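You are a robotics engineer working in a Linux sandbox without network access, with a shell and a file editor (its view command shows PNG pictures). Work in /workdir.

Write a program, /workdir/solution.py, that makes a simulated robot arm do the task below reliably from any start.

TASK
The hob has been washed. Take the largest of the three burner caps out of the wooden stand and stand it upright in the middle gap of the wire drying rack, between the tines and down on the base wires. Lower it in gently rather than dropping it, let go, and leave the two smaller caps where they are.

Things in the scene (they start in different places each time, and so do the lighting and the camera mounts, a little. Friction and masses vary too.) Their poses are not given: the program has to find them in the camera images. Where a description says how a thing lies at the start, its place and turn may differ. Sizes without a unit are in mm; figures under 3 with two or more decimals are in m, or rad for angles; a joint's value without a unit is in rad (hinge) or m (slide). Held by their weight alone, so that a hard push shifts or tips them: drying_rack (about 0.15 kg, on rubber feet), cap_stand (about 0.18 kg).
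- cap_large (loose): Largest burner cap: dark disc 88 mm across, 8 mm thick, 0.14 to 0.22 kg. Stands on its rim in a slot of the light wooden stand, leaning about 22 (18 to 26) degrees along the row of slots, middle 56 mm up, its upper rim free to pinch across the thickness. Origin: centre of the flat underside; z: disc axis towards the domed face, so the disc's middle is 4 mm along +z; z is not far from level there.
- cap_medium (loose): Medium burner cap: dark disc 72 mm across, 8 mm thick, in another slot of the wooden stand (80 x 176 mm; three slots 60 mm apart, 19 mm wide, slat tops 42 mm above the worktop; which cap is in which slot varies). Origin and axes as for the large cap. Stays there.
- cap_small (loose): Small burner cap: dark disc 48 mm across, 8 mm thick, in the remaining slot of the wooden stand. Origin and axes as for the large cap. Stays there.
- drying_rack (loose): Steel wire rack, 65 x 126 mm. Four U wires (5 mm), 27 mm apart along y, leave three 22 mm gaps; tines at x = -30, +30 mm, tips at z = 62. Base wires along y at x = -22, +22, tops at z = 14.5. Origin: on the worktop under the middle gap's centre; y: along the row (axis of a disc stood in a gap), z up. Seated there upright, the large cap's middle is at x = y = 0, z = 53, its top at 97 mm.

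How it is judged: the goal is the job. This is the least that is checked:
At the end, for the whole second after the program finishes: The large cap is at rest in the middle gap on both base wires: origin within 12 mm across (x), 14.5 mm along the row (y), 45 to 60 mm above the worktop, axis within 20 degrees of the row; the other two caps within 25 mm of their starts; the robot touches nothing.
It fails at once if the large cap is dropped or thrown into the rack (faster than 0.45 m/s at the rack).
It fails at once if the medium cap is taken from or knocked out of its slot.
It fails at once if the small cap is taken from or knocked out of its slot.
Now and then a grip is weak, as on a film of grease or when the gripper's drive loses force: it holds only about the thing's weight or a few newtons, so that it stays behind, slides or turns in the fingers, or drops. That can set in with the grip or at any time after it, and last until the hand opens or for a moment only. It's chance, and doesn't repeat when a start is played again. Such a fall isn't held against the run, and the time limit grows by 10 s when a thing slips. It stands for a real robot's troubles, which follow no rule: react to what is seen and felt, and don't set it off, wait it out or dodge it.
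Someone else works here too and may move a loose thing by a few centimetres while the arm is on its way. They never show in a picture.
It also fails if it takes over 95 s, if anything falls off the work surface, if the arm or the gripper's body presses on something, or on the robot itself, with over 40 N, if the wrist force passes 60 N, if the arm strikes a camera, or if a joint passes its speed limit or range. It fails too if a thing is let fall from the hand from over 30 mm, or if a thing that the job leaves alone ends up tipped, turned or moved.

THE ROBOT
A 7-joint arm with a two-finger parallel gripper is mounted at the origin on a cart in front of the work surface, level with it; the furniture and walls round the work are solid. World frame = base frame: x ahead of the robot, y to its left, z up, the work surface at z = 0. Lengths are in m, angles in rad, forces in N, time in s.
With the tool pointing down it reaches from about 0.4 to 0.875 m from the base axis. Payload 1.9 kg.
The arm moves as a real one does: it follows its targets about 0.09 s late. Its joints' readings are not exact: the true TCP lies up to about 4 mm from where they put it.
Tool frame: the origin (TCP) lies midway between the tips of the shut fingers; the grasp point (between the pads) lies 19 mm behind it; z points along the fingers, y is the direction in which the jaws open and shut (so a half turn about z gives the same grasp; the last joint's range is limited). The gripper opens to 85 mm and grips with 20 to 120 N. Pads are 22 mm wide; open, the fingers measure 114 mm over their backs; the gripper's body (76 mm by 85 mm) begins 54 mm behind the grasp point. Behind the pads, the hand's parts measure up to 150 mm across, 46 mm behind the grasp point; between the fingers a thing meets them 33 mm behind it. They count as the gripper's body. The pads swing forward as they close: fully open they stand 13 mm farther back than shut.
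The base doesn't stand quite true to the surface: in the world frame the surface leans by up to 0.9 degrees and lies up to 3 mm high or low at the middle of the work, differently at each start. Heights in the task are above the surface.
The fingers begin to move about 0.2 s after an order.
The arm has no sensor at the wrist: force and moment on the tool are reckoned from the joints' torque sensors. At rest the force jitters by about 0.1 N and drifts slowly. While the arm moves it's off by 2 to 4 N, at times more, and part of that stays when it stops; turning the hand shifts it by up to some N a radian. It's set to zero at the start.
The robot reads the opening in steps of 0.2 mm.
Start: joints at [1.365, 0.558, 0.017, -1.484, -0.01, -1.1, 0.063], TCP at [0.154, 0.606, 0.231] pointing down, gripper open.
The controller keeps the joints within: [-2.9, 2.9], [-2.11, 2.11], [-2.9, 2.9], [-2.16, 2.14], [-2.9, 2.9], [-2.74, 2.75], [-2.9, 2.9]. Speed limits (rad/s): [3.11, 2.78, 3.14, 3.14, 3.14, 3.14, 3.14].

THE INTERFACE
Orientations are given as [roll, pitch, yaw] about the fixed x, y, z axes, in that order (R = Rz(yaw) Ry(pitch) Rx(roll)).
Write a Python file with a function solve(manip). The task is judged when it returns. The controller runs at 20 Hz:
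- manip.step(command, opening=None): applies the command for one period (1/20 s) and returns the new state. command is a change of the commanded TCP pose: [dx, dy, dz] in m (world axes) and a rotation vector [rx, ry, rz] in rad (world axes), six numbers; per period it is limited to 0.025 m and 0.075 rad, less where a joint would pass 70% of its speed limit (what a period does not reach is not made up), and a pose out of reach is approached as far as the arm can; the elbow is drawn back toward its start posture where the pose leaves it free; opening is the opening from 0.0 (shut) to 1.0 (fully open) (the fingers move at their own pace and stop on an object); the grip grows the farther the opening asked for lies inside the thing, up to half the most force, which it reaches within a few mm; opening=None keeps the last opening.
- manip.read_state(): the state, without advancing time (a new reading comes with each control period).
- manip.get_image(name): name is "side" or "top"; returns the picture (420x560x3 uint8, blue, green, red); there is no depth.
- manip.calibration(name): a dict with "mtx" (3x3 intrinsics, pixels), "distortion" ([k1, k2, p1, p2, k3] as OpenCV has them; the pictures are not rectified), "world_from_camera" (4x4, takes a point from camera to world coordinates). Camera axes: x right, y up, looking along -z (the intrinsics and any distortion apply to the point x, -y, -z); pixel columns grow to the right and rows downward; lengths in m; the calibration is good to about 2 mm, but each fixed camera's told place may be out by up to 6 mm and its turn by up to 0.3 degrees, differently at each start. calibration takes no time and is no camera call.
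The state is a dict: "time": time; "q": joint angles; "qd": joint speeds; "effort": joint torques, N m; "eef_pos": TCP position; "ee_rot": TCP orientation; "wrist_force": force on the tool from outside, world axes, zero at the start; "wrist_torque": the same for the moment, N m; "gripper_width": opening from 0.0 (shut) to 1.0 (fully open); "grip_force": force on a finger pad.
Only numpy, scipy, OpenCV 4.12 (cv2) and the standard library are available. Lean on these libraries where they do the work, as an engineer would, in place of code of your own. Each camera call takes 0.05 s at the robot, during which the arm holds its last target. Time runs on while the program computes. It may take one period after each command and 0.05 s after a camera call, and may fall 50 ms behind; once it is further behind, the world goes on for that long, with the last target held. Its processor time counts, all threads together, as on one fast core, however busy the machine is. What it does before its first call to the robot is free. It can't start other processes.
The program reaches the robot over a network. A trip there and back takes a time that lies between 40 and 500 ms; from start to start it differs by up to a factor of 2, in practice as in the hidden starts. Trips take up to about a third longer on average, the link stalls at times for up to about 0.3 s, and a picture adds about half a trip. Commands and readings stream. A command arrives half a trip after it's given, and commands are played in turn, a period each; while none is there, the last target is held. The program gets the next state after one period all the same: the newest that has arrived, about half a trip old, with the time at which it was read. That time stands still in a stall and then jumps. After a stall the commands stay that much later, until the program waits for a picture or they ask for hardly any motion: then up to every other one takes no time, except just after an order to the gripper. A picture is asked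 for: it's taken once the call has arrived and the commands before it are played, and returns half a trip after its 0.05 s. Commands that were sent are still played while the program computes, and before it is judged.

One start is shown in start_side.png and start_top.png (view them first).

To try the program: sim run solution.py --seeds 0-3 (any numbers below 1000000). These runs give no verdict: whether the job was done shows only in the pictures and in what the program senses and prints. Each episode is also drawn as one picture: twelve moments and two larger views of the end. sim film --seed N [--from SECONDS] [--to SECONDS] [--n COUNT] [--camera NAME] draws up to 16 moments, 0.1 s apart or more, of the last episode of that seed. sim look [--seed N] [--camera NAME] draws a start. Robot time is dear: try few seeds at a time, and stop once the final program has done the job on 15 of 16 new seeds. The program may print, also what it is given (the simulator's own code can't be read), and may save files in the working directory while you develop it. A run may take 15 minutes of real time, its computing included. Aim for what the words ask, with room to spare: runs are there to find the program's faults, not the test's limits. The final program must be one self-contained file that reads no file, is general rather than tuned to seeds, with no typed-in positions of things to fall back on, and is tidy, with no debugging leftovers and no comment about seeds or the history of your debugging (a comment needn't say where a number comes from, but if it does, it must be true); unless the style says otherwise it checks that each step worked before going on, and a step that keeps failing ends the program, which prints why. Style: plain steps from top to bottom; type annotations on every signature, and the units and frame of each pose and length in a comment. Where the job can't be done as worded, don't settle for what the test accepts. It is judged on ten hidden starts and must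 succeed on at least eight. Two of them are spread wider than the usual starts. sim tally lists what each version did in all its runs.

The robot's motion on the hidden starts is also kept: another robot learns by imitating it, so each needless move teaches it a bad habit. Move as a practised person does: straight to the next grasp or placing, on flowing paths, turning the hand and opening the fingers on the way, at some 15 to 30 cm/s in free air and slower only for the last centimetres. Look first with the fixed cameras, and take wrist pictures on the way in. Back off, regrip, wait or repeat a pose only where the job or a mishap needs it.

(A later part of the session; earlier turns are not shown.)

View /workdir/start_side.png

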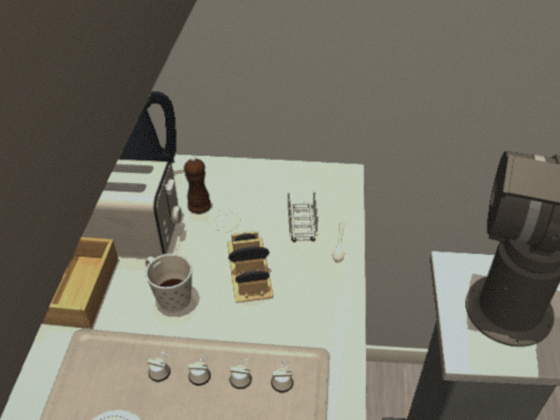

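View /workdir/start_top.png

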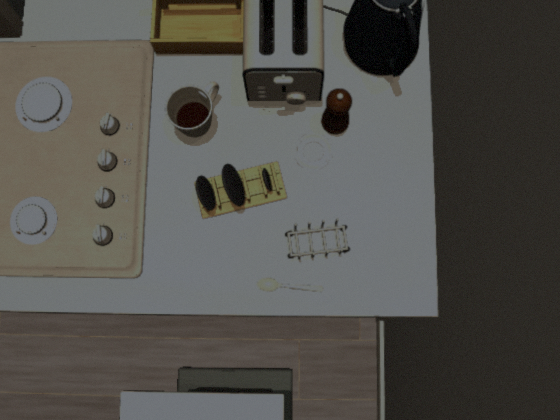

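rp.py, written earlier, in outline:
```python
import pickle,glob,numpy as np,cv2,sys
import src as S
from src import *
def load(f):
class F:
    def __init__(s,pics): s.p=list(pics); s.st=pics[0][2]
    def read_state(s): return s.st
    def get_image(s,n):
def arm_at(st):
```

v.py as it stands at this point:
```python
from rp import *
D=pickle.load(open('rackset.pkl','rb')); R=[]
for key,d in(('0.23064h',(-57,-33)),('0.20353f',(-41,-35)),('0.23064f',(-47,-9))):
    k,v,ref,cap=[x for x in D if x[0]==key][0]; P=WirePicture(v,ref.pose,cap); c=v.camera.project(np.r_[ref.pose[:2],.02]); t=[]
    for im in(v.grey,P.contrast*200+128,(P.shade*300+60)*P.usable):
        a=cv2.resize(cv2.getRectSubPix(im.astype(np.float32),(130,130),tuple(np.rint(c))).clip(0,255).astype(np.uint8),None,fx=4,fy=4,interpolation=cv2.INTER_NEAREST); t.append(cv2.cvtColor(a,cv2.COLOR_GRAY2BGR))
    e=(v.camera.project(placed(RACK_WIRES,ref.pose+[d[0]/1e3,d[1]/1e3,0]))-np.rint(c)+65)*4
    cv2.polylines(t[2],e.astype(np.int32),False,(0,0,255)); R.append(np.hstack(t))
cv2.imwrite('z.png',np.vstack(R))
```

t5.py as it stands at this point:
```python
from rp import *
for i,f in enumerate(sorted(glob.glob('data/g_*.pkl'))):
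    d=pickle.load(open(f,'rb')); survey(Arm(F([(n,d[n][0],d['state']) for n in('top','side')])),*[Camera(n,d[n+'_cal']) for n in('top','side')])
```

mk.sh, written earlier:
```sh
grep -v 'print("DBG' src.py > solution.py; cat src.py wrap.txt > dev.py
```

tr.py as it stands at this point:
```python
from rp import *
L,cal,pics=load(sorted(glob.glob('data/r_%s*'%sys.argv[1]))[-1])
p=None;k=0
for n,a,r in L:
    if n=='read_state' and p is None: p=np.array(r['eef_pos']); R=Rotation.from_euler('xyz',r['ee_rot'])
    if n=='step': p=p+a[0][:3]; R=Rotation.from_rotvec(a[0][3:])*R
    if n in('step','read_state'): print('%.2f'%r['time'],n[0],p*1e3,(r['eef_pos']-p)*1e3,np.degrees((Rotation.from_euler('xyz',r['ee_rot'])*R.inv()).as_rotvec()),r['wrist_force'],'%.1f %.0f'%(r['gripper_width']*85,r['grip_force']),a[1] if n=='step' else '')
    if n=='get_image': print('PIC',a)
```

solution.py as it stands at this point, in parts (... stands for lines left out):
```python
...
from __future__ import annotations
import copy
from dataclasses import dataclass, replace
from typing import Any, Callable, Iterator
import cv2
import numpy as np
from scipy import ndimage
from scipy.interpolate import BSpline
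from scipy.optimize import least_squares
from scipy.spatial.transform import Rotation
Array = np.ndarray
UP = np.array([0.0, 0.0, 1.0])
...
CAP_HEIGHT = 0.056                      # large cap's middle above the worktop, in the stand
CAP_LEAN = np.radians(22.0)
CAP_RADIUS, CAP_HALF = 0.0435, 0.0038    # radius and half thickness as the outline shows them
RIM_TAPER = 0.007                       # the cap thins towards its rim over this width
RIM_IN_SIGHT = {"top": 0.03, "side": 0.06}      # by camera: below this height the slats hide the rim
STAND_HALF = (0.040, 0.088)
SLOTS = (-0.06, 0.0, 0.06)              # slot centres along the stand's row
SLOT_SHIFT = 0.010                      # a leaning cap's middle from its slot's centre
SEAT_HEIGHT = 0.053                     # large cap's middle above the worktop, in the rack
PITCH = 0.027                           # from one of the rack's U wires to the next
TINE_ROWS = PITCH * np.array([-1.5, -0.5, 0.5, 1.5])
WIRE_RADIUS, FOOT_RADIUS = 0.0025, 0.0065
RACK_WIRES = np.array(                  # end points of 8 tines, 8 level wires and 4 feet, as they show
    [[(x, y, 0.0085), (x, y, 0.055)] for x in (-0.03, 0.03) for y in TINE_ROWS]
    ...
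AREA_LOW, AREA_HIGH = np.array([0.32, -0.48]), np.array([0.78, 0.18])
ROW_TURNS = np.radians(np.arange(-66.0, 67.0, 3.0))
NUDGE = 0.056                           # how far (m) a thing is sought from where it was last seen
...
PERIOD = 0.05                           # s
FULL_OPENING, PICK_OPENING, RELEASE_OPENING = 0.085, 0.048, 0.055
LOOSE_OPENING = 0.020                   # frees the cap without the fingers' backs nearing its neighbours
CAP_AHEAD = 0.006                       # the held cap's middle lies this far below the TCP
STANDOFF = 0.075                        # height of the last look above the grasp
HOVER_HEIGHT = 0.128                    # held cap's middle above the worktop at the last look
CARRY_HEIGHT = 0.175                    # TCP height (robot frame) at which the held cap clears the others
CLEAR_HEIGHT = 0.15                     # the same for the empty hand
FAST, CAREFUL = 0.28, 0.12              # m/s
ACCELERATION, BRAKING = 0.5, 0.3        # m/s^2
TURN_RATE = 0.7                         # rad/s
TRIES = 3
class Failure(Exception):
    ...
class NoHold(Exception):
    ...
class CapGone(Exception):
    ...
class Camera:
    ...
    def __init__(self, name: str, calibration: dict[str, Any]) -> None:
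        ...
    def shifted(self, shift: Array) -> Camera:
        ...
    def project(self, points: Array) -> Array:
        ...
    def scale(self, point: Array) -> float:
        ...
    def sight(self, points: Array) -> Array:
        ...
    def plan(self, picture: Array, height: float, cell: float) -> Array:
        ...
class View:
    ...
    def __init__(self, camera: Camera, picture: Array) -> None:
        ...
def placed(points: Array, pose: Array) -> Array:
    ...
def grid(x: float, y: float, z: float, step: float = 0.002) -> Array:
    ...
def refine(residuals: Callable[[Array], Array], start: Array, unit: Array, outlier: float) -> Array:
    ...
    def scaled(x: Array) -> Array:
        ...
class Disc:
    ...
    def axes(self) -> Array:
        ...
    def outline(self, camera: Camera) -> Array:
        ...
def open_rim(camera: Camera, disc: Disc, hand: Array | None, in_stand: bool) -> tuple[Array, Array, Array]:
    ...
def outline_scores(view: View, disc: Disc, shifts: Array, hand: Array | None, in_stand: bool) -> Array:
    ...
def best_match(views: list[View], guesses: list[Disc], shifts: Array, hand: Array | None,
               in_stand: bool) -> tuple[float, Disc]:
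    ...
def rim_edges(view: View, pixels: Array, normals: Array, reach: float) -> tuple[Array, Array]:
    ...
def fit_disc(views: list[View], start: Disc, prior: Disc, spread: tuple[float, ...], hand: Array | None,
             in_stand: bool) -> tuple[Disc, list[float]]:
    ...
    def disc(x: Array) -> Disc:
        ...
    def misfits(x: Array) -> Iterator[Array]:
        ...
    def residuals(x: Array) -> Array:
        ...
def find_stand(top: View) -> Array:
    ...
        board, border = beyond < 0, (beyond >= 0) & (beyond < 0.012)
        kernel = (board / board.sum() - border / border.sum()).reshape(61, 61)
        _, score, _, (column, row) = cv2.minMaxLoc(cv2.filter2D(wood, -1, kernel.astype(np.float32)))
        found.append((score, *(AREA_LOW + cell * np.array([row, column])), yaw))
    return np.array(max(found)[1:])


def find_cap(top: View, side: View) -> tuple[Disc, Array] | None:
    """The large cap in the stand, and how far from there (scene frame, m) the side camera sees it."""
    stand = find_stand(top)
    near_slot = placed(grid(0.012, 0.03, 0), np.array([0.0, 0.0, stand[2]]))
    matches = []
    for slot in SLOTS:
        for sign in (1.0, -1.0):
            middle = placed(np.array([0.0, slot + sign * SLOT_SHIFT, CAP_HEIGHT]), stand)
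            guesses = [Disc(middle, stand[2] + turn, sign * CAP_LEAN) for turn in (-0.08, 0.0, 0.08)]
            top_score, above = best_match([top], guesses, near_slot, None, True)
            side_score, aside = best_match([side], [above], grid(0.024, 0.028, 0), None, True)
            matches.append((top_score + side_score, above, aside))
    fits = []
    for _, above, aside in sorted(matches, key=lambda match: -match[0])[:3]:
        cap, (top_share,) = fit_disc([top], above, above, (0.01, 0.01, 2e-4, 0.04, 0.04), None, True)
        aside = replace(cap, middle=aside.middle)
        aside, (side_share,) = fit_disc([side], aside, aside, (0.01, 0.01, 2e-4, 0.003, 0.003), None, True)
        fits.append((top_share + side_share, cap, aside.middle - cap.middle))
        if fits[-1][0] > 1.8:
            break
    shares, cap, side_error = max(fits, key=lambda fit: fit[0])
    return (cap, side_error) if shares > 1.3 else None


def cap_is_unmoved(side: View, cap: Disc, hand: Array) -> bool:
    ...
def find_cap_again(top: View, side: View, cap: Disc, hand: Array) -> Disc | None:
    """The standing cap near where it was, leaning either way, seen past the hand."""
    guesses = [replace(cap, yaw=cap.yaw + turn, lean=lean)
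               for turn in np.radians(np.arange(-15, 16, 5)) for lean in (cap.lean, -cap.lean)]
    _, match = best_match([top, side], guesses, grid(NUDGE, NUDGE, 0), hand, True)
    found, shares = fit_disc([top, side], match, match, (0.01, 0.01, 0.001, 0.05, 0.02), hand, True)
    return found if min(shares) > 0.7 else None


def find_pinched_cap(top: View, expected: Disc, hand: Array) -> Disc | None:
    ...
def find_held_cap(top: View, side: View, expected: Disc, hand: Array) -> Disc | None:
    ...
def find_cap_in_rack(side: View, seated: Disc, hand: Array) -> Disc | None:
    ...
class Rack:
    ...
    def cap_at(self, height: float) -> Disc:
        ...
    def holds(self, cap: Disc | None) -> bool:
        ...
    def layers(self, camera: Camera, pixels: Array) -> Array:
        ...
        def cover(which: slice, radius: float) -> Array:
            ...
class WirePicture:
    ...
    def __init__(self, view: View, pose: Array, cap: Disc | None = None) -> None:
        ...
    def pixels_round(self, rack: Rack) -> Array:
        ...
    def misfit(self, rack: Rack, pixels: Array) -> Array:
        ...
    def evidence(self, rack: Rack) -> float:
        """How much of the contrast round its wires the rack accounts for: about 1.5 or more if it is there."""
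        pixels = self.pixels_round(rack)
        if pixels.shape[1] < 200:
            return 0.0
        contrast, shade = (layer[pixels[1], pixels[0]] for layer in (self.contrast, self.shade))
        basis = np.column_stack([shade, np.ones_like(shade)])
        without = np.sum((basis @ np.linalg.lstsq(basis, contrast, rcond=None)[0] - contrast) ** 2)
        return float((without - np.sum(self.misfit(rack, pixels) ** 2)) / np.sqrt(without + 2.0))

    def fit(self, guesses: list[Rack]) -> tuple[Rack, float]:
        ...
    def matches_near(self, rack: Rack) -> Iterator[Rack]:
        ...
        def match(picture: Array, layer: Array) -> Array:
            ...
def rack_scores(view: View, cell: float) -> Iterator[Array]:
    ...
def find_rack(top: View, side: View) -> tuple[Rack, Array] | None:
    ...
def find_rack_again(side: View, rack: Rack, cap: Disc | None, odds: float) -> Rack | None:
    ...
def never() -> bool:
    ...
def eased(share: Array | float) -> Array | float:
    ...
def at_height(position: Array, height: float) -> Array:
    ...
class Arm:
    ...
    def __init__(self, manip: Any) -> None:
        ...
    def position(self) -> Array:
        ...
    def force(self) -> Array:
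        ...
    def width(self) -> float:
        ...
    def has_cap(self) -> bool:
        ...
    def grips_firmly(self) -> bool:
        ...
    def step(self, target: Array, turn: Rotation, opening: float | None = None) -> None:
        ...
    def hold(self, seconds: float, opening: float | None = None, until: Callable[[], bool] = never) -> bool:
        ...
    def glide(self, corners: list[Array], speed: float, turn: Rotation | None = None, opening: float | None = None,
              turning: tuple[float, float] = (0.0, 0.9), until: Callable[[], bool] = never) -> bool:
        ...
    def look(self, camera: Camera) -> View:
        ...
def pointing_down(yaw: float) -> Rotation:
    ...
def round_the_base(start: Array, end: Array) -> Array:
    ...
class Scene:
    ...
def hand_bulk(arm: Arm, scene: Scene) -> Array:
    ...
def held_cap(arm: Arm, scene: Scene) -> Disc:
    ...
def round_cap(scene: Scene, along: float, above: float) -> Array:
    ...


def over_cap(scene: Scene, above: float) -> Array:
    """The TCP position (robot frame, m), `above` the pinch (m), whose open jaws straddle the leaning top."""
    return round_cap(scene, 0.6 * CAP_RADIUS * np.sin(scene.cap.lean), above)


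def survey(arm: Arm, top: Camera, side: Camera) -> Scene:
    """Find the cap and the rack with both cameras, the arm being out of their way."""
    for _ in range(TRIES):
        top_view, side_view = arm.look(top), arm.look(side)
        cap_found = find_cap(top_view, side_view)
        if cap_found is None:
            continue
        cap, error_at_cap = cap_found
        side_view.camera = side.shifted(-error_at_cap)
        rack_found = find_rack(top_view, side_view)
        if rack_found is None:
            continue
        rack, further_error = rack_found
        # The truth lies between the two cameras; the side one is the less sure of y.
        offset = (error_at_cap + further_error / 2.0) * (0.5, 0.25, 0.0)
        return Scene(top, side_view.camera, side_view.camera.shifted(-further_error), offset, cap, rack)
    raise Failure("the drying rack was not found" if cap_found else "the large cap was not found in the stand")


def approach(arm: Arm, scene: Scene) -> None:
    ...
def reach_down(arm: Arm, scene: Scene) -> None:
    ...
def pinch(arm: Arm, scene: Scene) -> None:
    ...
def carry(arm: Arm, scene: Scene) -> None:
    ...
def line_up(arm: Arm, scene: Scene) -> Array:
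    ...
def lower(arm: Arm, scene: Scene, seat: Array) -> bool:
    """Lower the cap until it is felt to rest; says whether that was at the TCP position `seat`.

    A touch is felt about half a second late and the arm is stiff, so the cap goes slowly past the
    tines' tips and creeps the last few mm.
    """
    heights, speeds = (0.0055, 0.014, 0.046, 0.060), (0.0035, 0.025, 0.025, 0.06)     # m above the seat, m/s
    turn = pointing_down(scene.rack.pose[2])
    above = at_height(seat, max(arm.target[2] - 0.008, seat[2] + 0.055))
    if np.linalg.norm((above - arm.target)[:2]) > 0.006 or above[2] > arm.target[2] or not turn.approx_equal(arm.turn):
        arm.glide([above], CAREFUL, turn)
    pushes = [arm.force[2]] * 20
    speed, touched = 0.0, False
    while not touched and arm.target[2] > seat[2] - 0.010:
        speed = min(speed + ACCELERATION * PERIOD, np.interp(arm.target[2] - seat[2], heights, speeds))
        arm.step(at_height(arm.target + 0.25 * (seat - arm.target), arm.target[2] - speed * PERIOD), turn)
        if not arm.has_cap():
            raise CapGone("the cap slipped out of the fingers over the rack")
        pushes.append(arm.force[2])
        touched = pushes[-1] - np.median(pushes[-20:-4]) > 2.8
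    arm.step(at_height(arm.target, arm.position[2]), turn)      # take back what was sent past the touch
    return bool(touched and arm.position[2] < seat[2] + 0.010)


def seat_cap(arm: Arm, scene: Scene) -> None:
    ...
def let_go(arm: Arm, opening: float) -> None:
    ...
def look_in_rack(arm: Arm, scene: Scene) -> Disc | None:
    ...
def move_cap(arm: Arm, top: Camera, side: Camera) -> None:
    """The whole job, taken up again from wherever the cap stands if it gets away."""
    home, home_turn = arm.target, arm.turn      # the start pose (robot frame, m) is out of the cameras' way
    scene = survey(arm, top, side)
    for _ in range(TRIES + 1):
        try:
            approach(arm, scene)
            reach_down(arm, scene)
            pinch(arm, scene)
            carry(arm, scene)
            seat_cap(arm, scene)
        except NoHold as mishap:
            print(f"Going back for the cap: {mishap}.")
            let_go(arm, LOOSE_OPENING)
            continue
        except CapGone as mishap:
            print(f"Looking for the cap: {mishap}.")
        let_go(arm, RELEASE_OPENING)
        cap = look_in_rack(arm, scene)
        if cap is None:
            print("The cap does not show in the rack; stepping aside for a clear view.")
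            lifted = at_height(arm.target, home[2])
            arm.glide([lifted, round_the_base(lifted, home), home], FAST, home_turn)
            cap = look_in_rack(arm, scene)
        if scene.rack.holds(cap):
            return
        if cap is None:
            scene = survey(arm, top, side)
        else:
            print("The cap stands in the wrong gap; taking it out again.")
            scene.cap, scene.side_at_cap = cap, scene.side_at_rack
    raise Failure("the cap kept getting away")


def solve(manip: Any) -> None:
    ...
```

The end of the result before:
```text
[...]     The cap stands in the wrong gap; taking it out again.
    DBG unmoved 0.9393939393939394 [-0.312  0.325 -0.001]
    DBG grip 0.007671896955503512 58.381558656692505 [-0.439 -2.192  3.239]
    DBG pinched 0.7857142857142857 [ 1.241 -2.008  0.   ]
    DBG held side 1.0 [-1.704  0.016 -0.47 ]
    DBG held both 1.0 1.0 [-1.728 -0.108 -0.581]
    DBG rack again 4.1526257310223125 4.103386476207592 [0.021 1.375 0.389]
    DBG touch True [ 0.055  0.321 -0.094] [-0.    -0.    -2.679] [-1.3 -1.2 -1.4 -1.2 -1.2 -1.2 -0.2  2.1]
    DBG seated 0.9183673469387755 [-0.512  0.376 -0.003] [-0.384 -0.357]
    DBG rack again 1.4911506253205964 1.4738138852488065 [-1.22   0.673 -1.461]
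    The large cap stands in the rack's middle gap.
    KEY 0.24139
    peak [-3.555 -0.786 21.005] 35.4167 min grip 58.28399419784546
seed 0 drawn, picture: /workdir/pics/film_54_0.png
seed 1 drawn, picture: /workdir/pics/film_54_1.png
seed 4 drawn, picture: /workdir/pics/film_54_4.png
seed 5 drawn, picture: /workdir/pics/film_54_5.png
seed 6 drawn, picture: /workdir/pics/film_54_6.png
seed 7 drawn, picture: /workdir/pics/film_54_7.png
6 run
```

```bash
cd /workdir; cat > v.py <<'E'
from rp import *
last=lambda k:sorted(glob.glob('data/r_%s*'%k))[-1]
for k in('0.25012','0.26363'):
    L,cal,pics=load(last(k)); t=pics[3][2]['time']; print([(round(r['time'],2),round(r['gripper_width']*85,1),round(r['grip_force'])) for n,a,r in L if n in('step','read_state') and t-.9<r['time']<t+1.1])
L,cal,pics=load(last('0.25012')); print([p[0] for p in pics]); sc=survey(Arm(F(pics)),Camera('top',cal['top']),Camera('side',cal['side']))
sc.offset=sc.offset+np.array([-.0019,.0018,0])
s,t=View(sc.side_at_cap,pics[5][1]),View(sc.top,pics[6][1]); h=hand_bulk(arm_at(pics[5][2]),sc); cap=sc.cap
T=[]
for lean in(1,.5,0,-.5,-1):
    g=[replace(cap,yaw=cap.yaw+u,lean=lean*cap.lean) for u in np.radians(np.arange(-15,16,5))]
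    v,m=best_match([t,s],g,grid(NUDGE,NUDGE,0),h,True); f,sh=fit_disc([t,s],m,m,(.01,.01,2e-4,.05,.1),h,True); print(lean,v,(m.middle-cap.middle)*1e3,(f.middle-cap.middle)*1e3,np.degrees([f.yaw-cap.yaw,f.lean]),sh)
for v,p in((t,pics[6]),(s,pics[5])):
    c=v.camera.project(cap.middle); T.append(cv2.resize((255*(cv2.getRectSubPix(p[1],(110,110),tuple(c))/255)**.6).astype(np.uint8),None,fx=6,fy=6,interpolation=cv2.INTER_CUBIC))
cv2.imwrite('z.png',np.hstack(T))
E
python3 v.py
```

View /workdir/z.png

```text
[(9.22, 12.0, 0), (9.25, 11.8, 0), (9.3, 11.4, 0), (9.36, 10.9, 0), (9.41, 10.5, 0), (9.45, 10.1, 0), (10.03, 8.2, 12), (10.07, 8.2, 10), (10.12, 8.2, 9), (10.14, 8.2, 9), (10.19, 8.2, 9), (10.27, 8.2, 9), (10.32, 8.2, 9), (10.38, 8.2, 9), (10.38, 8.2, 9), (10.43, 8.2, 9), (10.52, 8.2, 9), (10.57, 8.2, 9), (10.62, 8.2, 9), (10.63, 8.2, 9), (10.68, 8.2, 9), (10.76, 8.2, 9), (10.81, 8.2, 9), (10.86, 8.2, 9), (10.92, 8.2, 9), (10.97, 10.7, 0), (11.02, 17.8, 0), (11.04, 19.6, 0), (11.09, 20.0, 0)]
[(9.47, 12.7, 0), (9.53, 12.2, 0), (9.57, 11.8, 0), (9.61, 11.4, 0), (9.66, 11.0, 0), (9.7, 10.7, 0), (9.75, 10.1, 0), (9.81, 9.7, 0), (10.32, 8.0, 20), (10.38, 8.2, 13), (10.42, 8.2, 13), (10.47, 8.2, 12), (10.5, 8.2, 12), (10.54, 8.2, 12), (10.58, 8.2, 12), (10.62, 8.2, 12), (10.71, 8.2, 12), (10.76, 8.2, 12), (10.81, 8.2, 12), (10.87, 8.2, 12), (10.93, 8.2, 12), (10.97, 8.2, 12), (11.03, 8.2, 12), (11.07, 8.2, 12), (11.12, 8.2, 12), (11.17, 8.2, 12), (11.22, 8.2, 12), (11.27, 8.2, 12), (11.32, 14.0, 0), (11.36, 19.3, 0)]
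['top', 'side', 'side', 'top', 'top', 'side', 'top', 'top', 'top', 'side', 'side']
DBG find_cap 1.0 1.0 [ 0.57 -0.23  0.06] [18.93 20.18] [-7.52 13.01 -0.  ] [1.85 1.1  1.   0.72 0.3  0.12]
DBG rack [ 0.57 -0.01 -0.35] 6.601959094611296 6.06663397137252 [-0.99 -8.31  0.26]
1 1.3214374 [  4. -14.   0.] [  3.36 -12.72   0.1 ] [-7.38 11.34] [0.6521739130434783, 0.3076923076923077]
0.5 1.6889851 [  4. -12.   0.] [  4.61 -10.29   0.1 ] [-3.44  9.4 ] [0.6956521739130435, 0.34615384615384615]
0 1.8675002 [  4. -10.   0.] [  3.8  -10.66   0.05] [-1.38 -0.51] [1.0, 0.8333333333333334]
-0.5 1.6295326 [ 4. -2.  0.] [  3.72 -10.39   0.05] [-0.88 -0.83] [1.0, 0.875]
-1 1.2069976 [2. 2. 0.] [ 4.27 -8.46  0.05] [ 2.47 -3.38] [0.5652173913043478, 0.7916666666666666]
```

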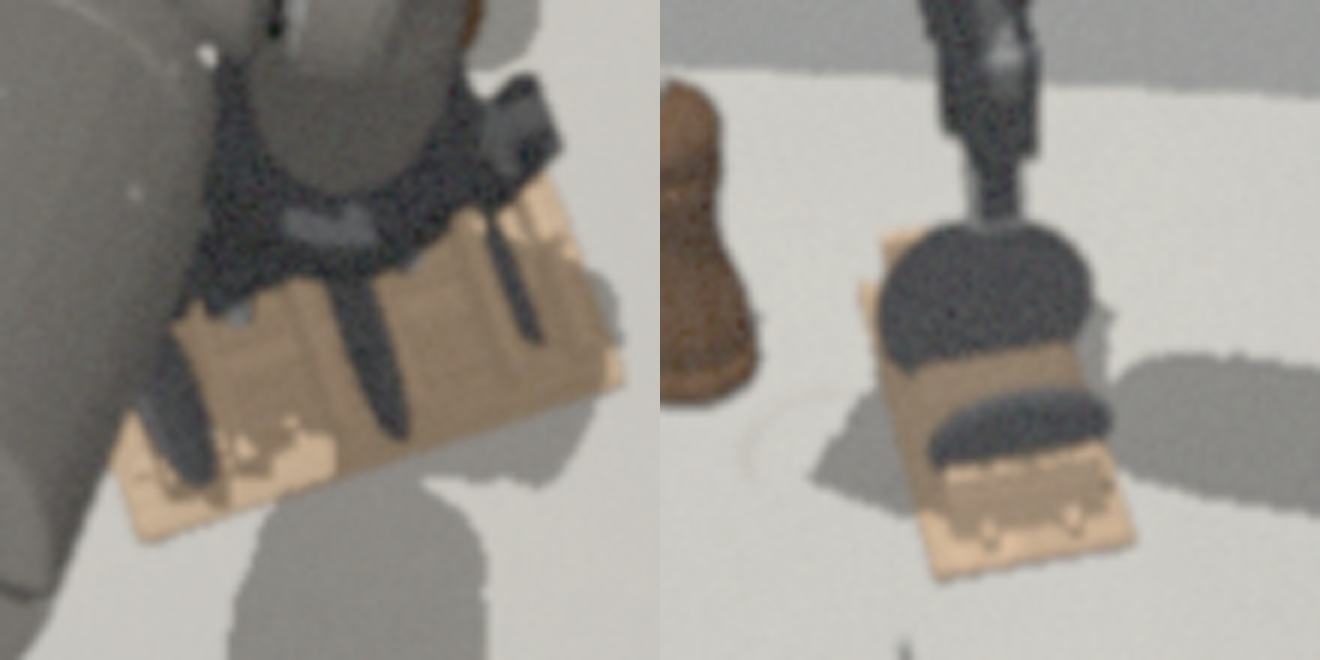

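```bash
cd /workdir; python3 - <<'E'
s=open('src.py').read()
def sub(a,b):
    global s
    assert s.count(a)==1,a
    s=s.replace(a,b)
sub("        for sign in (1.0, -1.0):\n            middle","        for leaning in (1.0, 0.0, -1.0):\n            middle")
sub("slot + sign * SLOT_SHIFT","slot + leaning * SLOT_SHIFT")
sub("turn, sign * CAP_LEAN)","turn, leaning * CAP_LEAN)")
sub("near_slot = placed(grid(0.012, 0.03, 0),","near_slot = placed(grid(0.01, 0.03, 0),")
sub("best_match([side], [above], grid(0.024, 0.028, 0), None","best_match([side], [above], grid(0.024, 0.027, 0, step=0.003), None")
sub("leaning either way, seen past","upright or leaning either way, seen past")
sub("for turn in np.radians(np.arange(-15, 16, 5)) for lean in (cap.lean, -cap.lean)]","for turn in np.radians(np.arange(-15, 16, 5)) for lean in np.linspace(-CAP_LEAN, CAP_LEAN, 5)]")
sub("grid(NUDGE, NUDGE, 0), hand, True)","grid(NUDGE, NUDGE, 0, step=0.003), hand, True)")
sub("(0.01, 0.01, 0.001, 0.05, 0.02), hand","(0.01, 0.01, 2e-4, 0.05, 0.08), hand")
sub("""    heights, speeds = (0.0055, 0.014, 0.046, 0.060), (0.0035, 0.025, 0.025, 0.06)     # m above the seat, m/s
""","""    heights = (0.0055, 0.016, 0.028, 0.036, 0.050, 0.066)       # m above the seat
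    speeds = (0.0035, 0.030, 0.030, 0.013, 0.013, 0.060)        # m/s there
""")
sub("""about 1.5 or more if it is there.""","""about 2 or more if it is there.""")
open('src.py','w').write(s)
E
sh mk.sh; cat > neg.py <<'E'
from rp import *
from multiprocessing import Pool
cv2.setNumThreads(1)
def one(f):
    o=[]; S.print=lambda *a:o.append(a)
    L,cal,pics=load(f); C={n:Camera(n,cal[n]) for n in cal}; sc=survey(Arm(F(pics)),C['top'],C['side']); first=[round(a[1]+a[2],2) for a in o if 'find_cap' in a[0]]; o.clear()
    r=find_cap(View(C['top'],pics[-2][1]),View(C['side'],pics[-1][1])); neg=[(round(a[1],2),round(a[2],2)) for a in o]; o.clear()
    r2=find_cap_again(View(C['top'],pics[-2][1]),View(sc.side_at_cap,pics[-1][1]),sc.cap,None)
    return f[7:14],first,'absent:',r is not None,neg,r2 is not None,np.round(o[0][1],2)
for r in Pool(4).map(one,sorted(glob.glob('data/h_*'))): print(*r)
E
OMP_NUM_THREADS=1 python3 neg.py; OMP_NUM_THREADS=1 python3 t5.py | grep find_cap | cut -c1-130
```

```text
0.20353 [2.0] absent: True [(0.7, 0.62), (0.64, 0.0), (0.32, 0.71)] False [0.   0.79]
0.21946 [1.94] absent: True [(0.64, 0.67), (0.62, 0.7), (0.49, 0.3)] False [0.47 0.21]
0.21946 [1.97] absent: False [(0.64, 0.64), (0.64, 0.06), (0.67, 0.33)] False [0.68 0.27]
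0.22678 [2.0] absent: True [(0.7, 0.7), (0.65, 0.36), (0.64, 0.64)] False [0.   0.55]
0.22678 [2.0] absent: True [(0.69, 0.73), (0.67, 0.36), (0.66, 0.67)] False [0.   0.45]
0.23064 [2.0] absent: False [(0.64, 0.0), (0.62, 0.32), (0.59, 0.36)] False [0.   0.59]
0.23064 [2.0] absent: False [(0.62, 0.44), (0.62, 0.32), (0.59, 0.24)] False [0.   0.59]
0.23218 [1.98] absent: False [(0.63, 0.64), (0.64, 0.64), (0.6, 0.61)] False [0.   0.79]
0.23218 [1.98] absent: False [(0.67, 0.61), (0.58, 0.64), (0.6, 0.67)] False [0.   0.73]
0.24234 [1.93] absent: False [(0.47, 0.59), (0.28, 0.61), (0.53, 0.55)] False [0.35 0.61]
0.24234 [1.93] absent: False [(0.47, 0.59), (0.28, 0.64), (0.66, 0.52)] False [0.33 0.58]
0.24393 [1.96] absent: False [(0.62, 0.67), (0.43, 0.52), (0.6, 0.18)] False [0.18 0.58]
0.24393 [1.96] absent: True [(0.62, 0.73), (0.46, 0.61), (0.62, 0.21)] False [0.2 0.7]
0.26728 [1.98] absent: True [(0.67, 0.64), (0.65, 0.33), (0.62, 0.09)] False [0.67 0.48]
DBG find_cap 1.0 1.0 [ 0.57 -0.23  0.06] [19.13 19.92] [-7.57 13.33 -0.  ] [1.83 1.74 1.38 1.11 0.99 0.73 0.29 0.24 0.11]
DBG find_cap 1.0 1.0 [ 0.47 -0.05  0.06] [18.17 22.13] [ 3.25 -7.46  0.  ] [1.89 1.33 1.07 1.   0.86 0.75 0.52 0.4  0.32]
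DBG find_cap 0.9811320754716981 1.0 [ 0.52 -0.18  0.06] [ 3.37 19.46] [ 1.11 16.98  0.  ] [1.83 1.11 1.07 1.   0.99 0.96 0.74 0.6 
DBG find_cap 1.0 1.0 [ 0.51 -0.3   0.06] [-13.49  21.72] [6.55 1.92 0.  ] [1.84 1.44 1.14 1.02 0.93 0.82 0.21 0.13 0.04]
DBG find_cap 1.0 1.0 [ 0.56 -0.14  0.06] [-25.03  21.71] [1.65 0.59 0.  ] [1.71 1.09 1.04 1.03 0.99 0.9  0.86 0.73 0.55]
DBG find_cap 1.0 0.9705882352941176 [ 0.61 -0.07  0.06] [-29.65  21.  ] [0.49 4.81 0.  ] [1.87 1.32 1.17 0.95 0.82 0.8  0.69 0.67 
DBG find_cap 1.0 1.0 [ 0.57 -0.33  0.06] [-12.8   21.86] [-1.83  5.21  0.  ] [1.87 1.31 1.25 1.19 0.89 0.86 0.7  0.67 0.51]
DBG find_cap 1.0 1.0 [ 0.5  -0.12  0.06] [-15.79  20.97] [ 0.37  1.02 -0.  ] [1.86 1.39 1.1  1.05 1.03 0.77 0.72 0.71 0.63]
DBG find_cap 1.0 1.0 [ 0.48 -0.27  0.06] [-15.8   21.65] [-1.63 -9.12  0.  ] [1.77 1.25 1.23 1.05 0.98 0.86 0.28 0.18 0.12]
DBG find_cap 1.0 1.0 [ 0.53 -0.06  0.06] [18.29 21.88] [-5.99 14.81  0.  ] [1.88 1.12 1.11 1.05 0.86 0.64 0.55 0.49 0.41]
DBG find_cap 1.0 1.0 [ 0.5  -0.18  0.06] [34.64 21.66] [0.24 6.38 0.  ] [1.59 1.21 0.93 0.62 0.48 0.43 0.31 0.27 0.17]
DBG find_cap 0.9433962264150944 0.9705882352941176 [ 0.43 -0.24  0.06] [-27.07  21.18] [17.55  2.75  0.  ] [1.85 1.22 1.1  1.02 0.
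DBG find_cap 1.0 0.9117647058823529 [ 0.46 -0.06  0.06] [-10.98  21.9 ] [1.02 0.82 0.  ] [1.81 1.41 1.07 1.07 0.84 0.77 0.32 0.29 
DBG find_cap 1.0 1.0 [ 0.56 -0.11  0.06] [-19.76  22.11] [-7.85 -1.41  0.  ] [1.91 1.2  1.14 1.07 0.89 0.86 0.79 0.65 0.36]
DBG find_cap 1.0 1.0 [ 0.56 -0.1   0.06] [14.59 22.49] [ 6.34 -4.27  0.  ] [1.85 1.25 1.21 1.13 0.87 0.68 0.55 0.49 0.38]
DBG find_cap 0.6727272727272727 0.9696969696969697 [ 0.6  -0.32  0.06] [16.63 23.62] [-3.37  5.91  0.  ] [1.72 1.53 0.96 0.88 0.81
DBG find_cap 0.6153846153846154 0.3939393939393939 [ 0.6  -0.32  0.06] [25.9 -4.4] [-6.99 31.61  0.  ] [1.72 1.53 0.96 0.88 0.81 0
DBG find_cap 0.0 0.42424242424242425 [ 0.58 -0.27  0.06] [22.58  0.  ] [ 20.65 -15.8    0.  ] [1.72 1.53 0.96 0.88 0.81 0.77 0.69
```

```bash
cd /workdir; python3 - <<'E'
s=open('src.py').read()
def sub(a,b):
    global s
    assert s.count(a)==1,a
    s=s.replace(a,b)
sub('''def find_cap(top: View, side: View) -> tuple[Disc, Array] | None:
    """The large cap in the stand, and how far from there (scene frame, m) the side camera sees it."""
''','''def find_cap(top: View, side: View, may_be_gone: bool) -> tuple[Disc, Array] | None:
    """The large cap in the stand, and how far from there (scene frame, m) the side camera sees it.

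    If it `may_be_gone`, it has to fit better than the medium cap could.
    """
''')
sub("if shares > 1.3 else None","if shares > (1.55 if may_be_gone else 1.2) else None")
sub("def survey(arm: Arm, top: Camera, side: Camera) -> Scene:","def survey(arm: Arm, top: Camera, side: Camera, may_be_gone: bool = False) -> Scene:")
sub("find_cap(top_view, side_view)","find_cap(top_view, side_view, may_be_gone)")
sub("            scene = survey(arm, top, side)","            scene = survey(arm, top, side, may_be_gone=True)")
open('src.py','w').write(s)
E
sh mk.sh; sed -i "s/'0.26634':'slide'/'0.26634':'dropmid'/; s/        c0(arm,sc)/        if not done and fault=='dropmid': done.append(1); plan[n[0]+32]=11\/85; plan[n[0]+38]=0.\n&/" inj.txt; cat src.py inj.txt wrap.txt > dev3.py; sim run dev3.py --seeds 0,1,5 | grep -v -e 'DBG rack \[' | cut -c1-200
```

```text
seed 0: ran (33.17 s, 1.53 s of it while the program computed)
  peaks (forces smoothed over 0.04 s; joint_speed as a share of its limit): {'wrist_N': 29.37, 'joint_speed': 0.3}
  printed:
    FAULT behind
    DBG find_cap 1.0 1.0 [ 0.575 -0.232  0.056] [18.927 20.181] [-7.51  12.971 -0.003] [1.85 1.74 1.41 1.09 1.   0.73 0.29 0.24 0.11]
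    DBG unmoved 1.0 [ 0.626 -0.405  0.001]
    DBG grip 0.007671896955503512 58.402385115623474 [ 4.767 -3.542  5.262]
    DBG pinched 1.0 [ 0.831 -2.273  0.   ]
    Going back for the cap: the cap slipped out of the fingers.
    DBG unmoved 0.24242424242424243 [  4.616 -15.655   0.007]
    DBG again [1.0, 0.76] [  3.355 -10.014   0.047] [-1.462 -0.191]
    DBG grip 0.007671896955503512 58.38736116886139 [ 4.261 -4.4    0.69 ]
    DBG pinched 1.0 [1.991 0.368 0.001]
    DBG held side 1.0 [ 1.194  0.318 -4.117]
    DBG held both 1.0 1.0 [0.471 4.176 0.096]
    DBG rack again 3.1824444045249747 3.120243007274874 [0.023 0.343 0.057]
    DBG touch True [0.053 0.309 0.886] [ 0.     0.    -2.522] [-1.1  0.3  0.7  0.7  0.7  0.7  0.7 10.8]
    DBG seated 1.0 [-0.74  -1.845  0.002] [-0.506  0.317]
    DBG rack again 3.0121880634196874 3.0015918764416765 [ 0.331 -0.399  0.348]
    The large cap stands in the rack's middle gap.
    KEY 0.25012
    peak [-5.021 -3.008 28.5  ] 29.225 min grip 58.288283944129944
seed 1: ran (26.1 s, 2.16 s of it while the program computed)
  peaks (forces smoothed over 0.04 s; joint_speed as a share of its limit): {'wrist_N': 2.83, 'joint_speed': 0.2}
  printed:
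    FAULT dropmid
    DBG find_cap 1.0 1.0 [ 0.465 -0.047  0.056] [18.215 22.276] [ 3.22  -7.583  0.   ] [1.89 1.32 1.06 1.01 0.87 0.74 0.52 0.39 0.31]
    DBG unmoved 1.0 [ 0.087 -0.087 -0.   ]
    DBG grip 0.007671896955503512 58.293185234069824 [-3.353  0.513 -0.607]
    DBG pinched 0.9285714285714286 [0.278 2.274 0.   ]
    Looking for the cap: the cap slipped out of the fingers over the rack.
    DBG seated 0.30612244897959184 [ 9.237 39.813 -0.007] [0.173 0.147]
    DBG rack again 4.909048562770573 4.871452723790454 [-0.235 -0.166  0.153]
    The cap does not show in the rack; stepping aside for a clear view.
    DBG seated 0.3469387755102041 [ 9.317 39.323 -0.007] [0.077 0.859]
    DBG rack again 5.126097676072283 5.103732793317307 [-0.125 -0.295  0.118]
    DBG find_cap 0.6037735849056604 0.6470588235294118 [0.44  0.001 0.056] [22.026 19.636] [16.257 13.146 -0.001] [1.01 0.89 0.74 0.51 0.4  0.39 0.39 0.32 0.17]
    DBG find_cap 0.6363636363636364 0.2727272727272727 [0.437 0.006 0.056] [ 20.432 -26.621] [ 6.715 33.31   0.   ] [1.01 0.89 0.74 0.51 0.4  0.39 0.39 0.32 0.17]
    DBG find_cap 0.6226415094339622 0.11764705882352941 [0.44  0.001 0.056] [23.195 18.826] [25.016 21.607  0.002] [1.01 0.89 0.74 0.51 0.4  0.39 0.39 0.32 0.17]
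    DBG find_cap 0.6037735849056604 0.6764705882352942 [0.44  0.001 0.056] [22.054 19.566] [16.184 13.156 -0.001] [1.   0.9  0.75 0.52 0.4  0.39 0.39 0.32 0.17]
    DBG find_cap 0.6363636363636364 0.2727272727272727 [0.437 0.006 0.056] [ 20.378 -26.694] [ 6.415 33.258  0.   ] [1.   0.9  0.75 0.52 0.4  0.39 0.39 0.32 0.17]
    DBG find_cap 0.6226415094339622 0.0 [0.44  0.001 0.056] [24.063 19.388] [ 4.258 22.422  0.001] [1.   0.9  0.75 0.52 0.4  0.39 0.39 0.32 0.17]
    DBG find_cap 0.6037735849056604 0.6764705882352942 [0.44  0.001 0.056] [22.722 20.01 ] [16.901 13.066 -0.001] [1.01 0.89 0.77 0.53 0.4  0.39 0.38 0.32 0.18]
    DBG find_cap 0.6363636363636364 0.2727272727272727 [0.437 0.006 0.056] [ 20.517 -26.615] [ 6.382 33.282  0.   ] [1.01 0.89 0.77 0.53 0.4  0.39 0.38 0.32 0.18]
    DBG find_cap 0.6226415094339622 0.11764705882352941 [0.44  0.001 0.056] [23.297 18.798] [14.977 17.505  0.003] [1.01 0.89 0.77 0.53 0.4  0.39 0.38 0.32 0.18]
    Stopped: the large cap was not found in the stand.
    KEY 0.26634
    peak [-4.555  3.331 -0.834] 10.7667 min grip 58.297571539878845
seed 5: stopped at 18.84 s: the force at the wrist passed 60 N (18.84 s, 0.97 s of it while the program computed)
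  peaks (forces smoothed over 0.04 s; joint_speed as a share of its limit): {'wrist_N': 61.01, 'joint_speed': 0.27}
  printed:
    FAULT tine
    DBG find_cap 1.0 0.9705882352941176 [ 0.615 -0.073  0.056] [-29.574  21.21 ] [0.83  4.134 0.003] [1.88 1.32 1.17 0.89 0.81 0.8  0.71 0.67 0.48]
    DBG unmoved 1.0 [-0.823  0.64  -0.002]
    DBG grip 0.007671896955503512 58.33866477012634 [ 4.231 -1.892  0.835]
    DBG pinched 1.0 [ 0.337 -1.692  0.   ]
    DBG held side 0.9642857142857143 [-2.546 -0.442  4.146]
    DBG held both 0.9615384615384616 0.9821428571428571 [-2.725  2.038  6.   ]
    DBG rack again 5.242914783959678 5.160757200242127 [ 0.044 -0.884  0.743]
    DBG touch True [ 0.504  0.18  43.683] [ 0.     0.    34.026] [-1.6 -1.7 -1.7 -1.3 -1.6 -0.2  0.7  6.1]
seed 0 drawn, picture: /workdir/pics/film_57_0.png
seed 1 drawn, picture: /workdir/pics/film_57_1.png
seed 5 drawn, picture: /workdir/pics/film_57_5.png
3 run
```

View /workdir/pics/film_57_1.png

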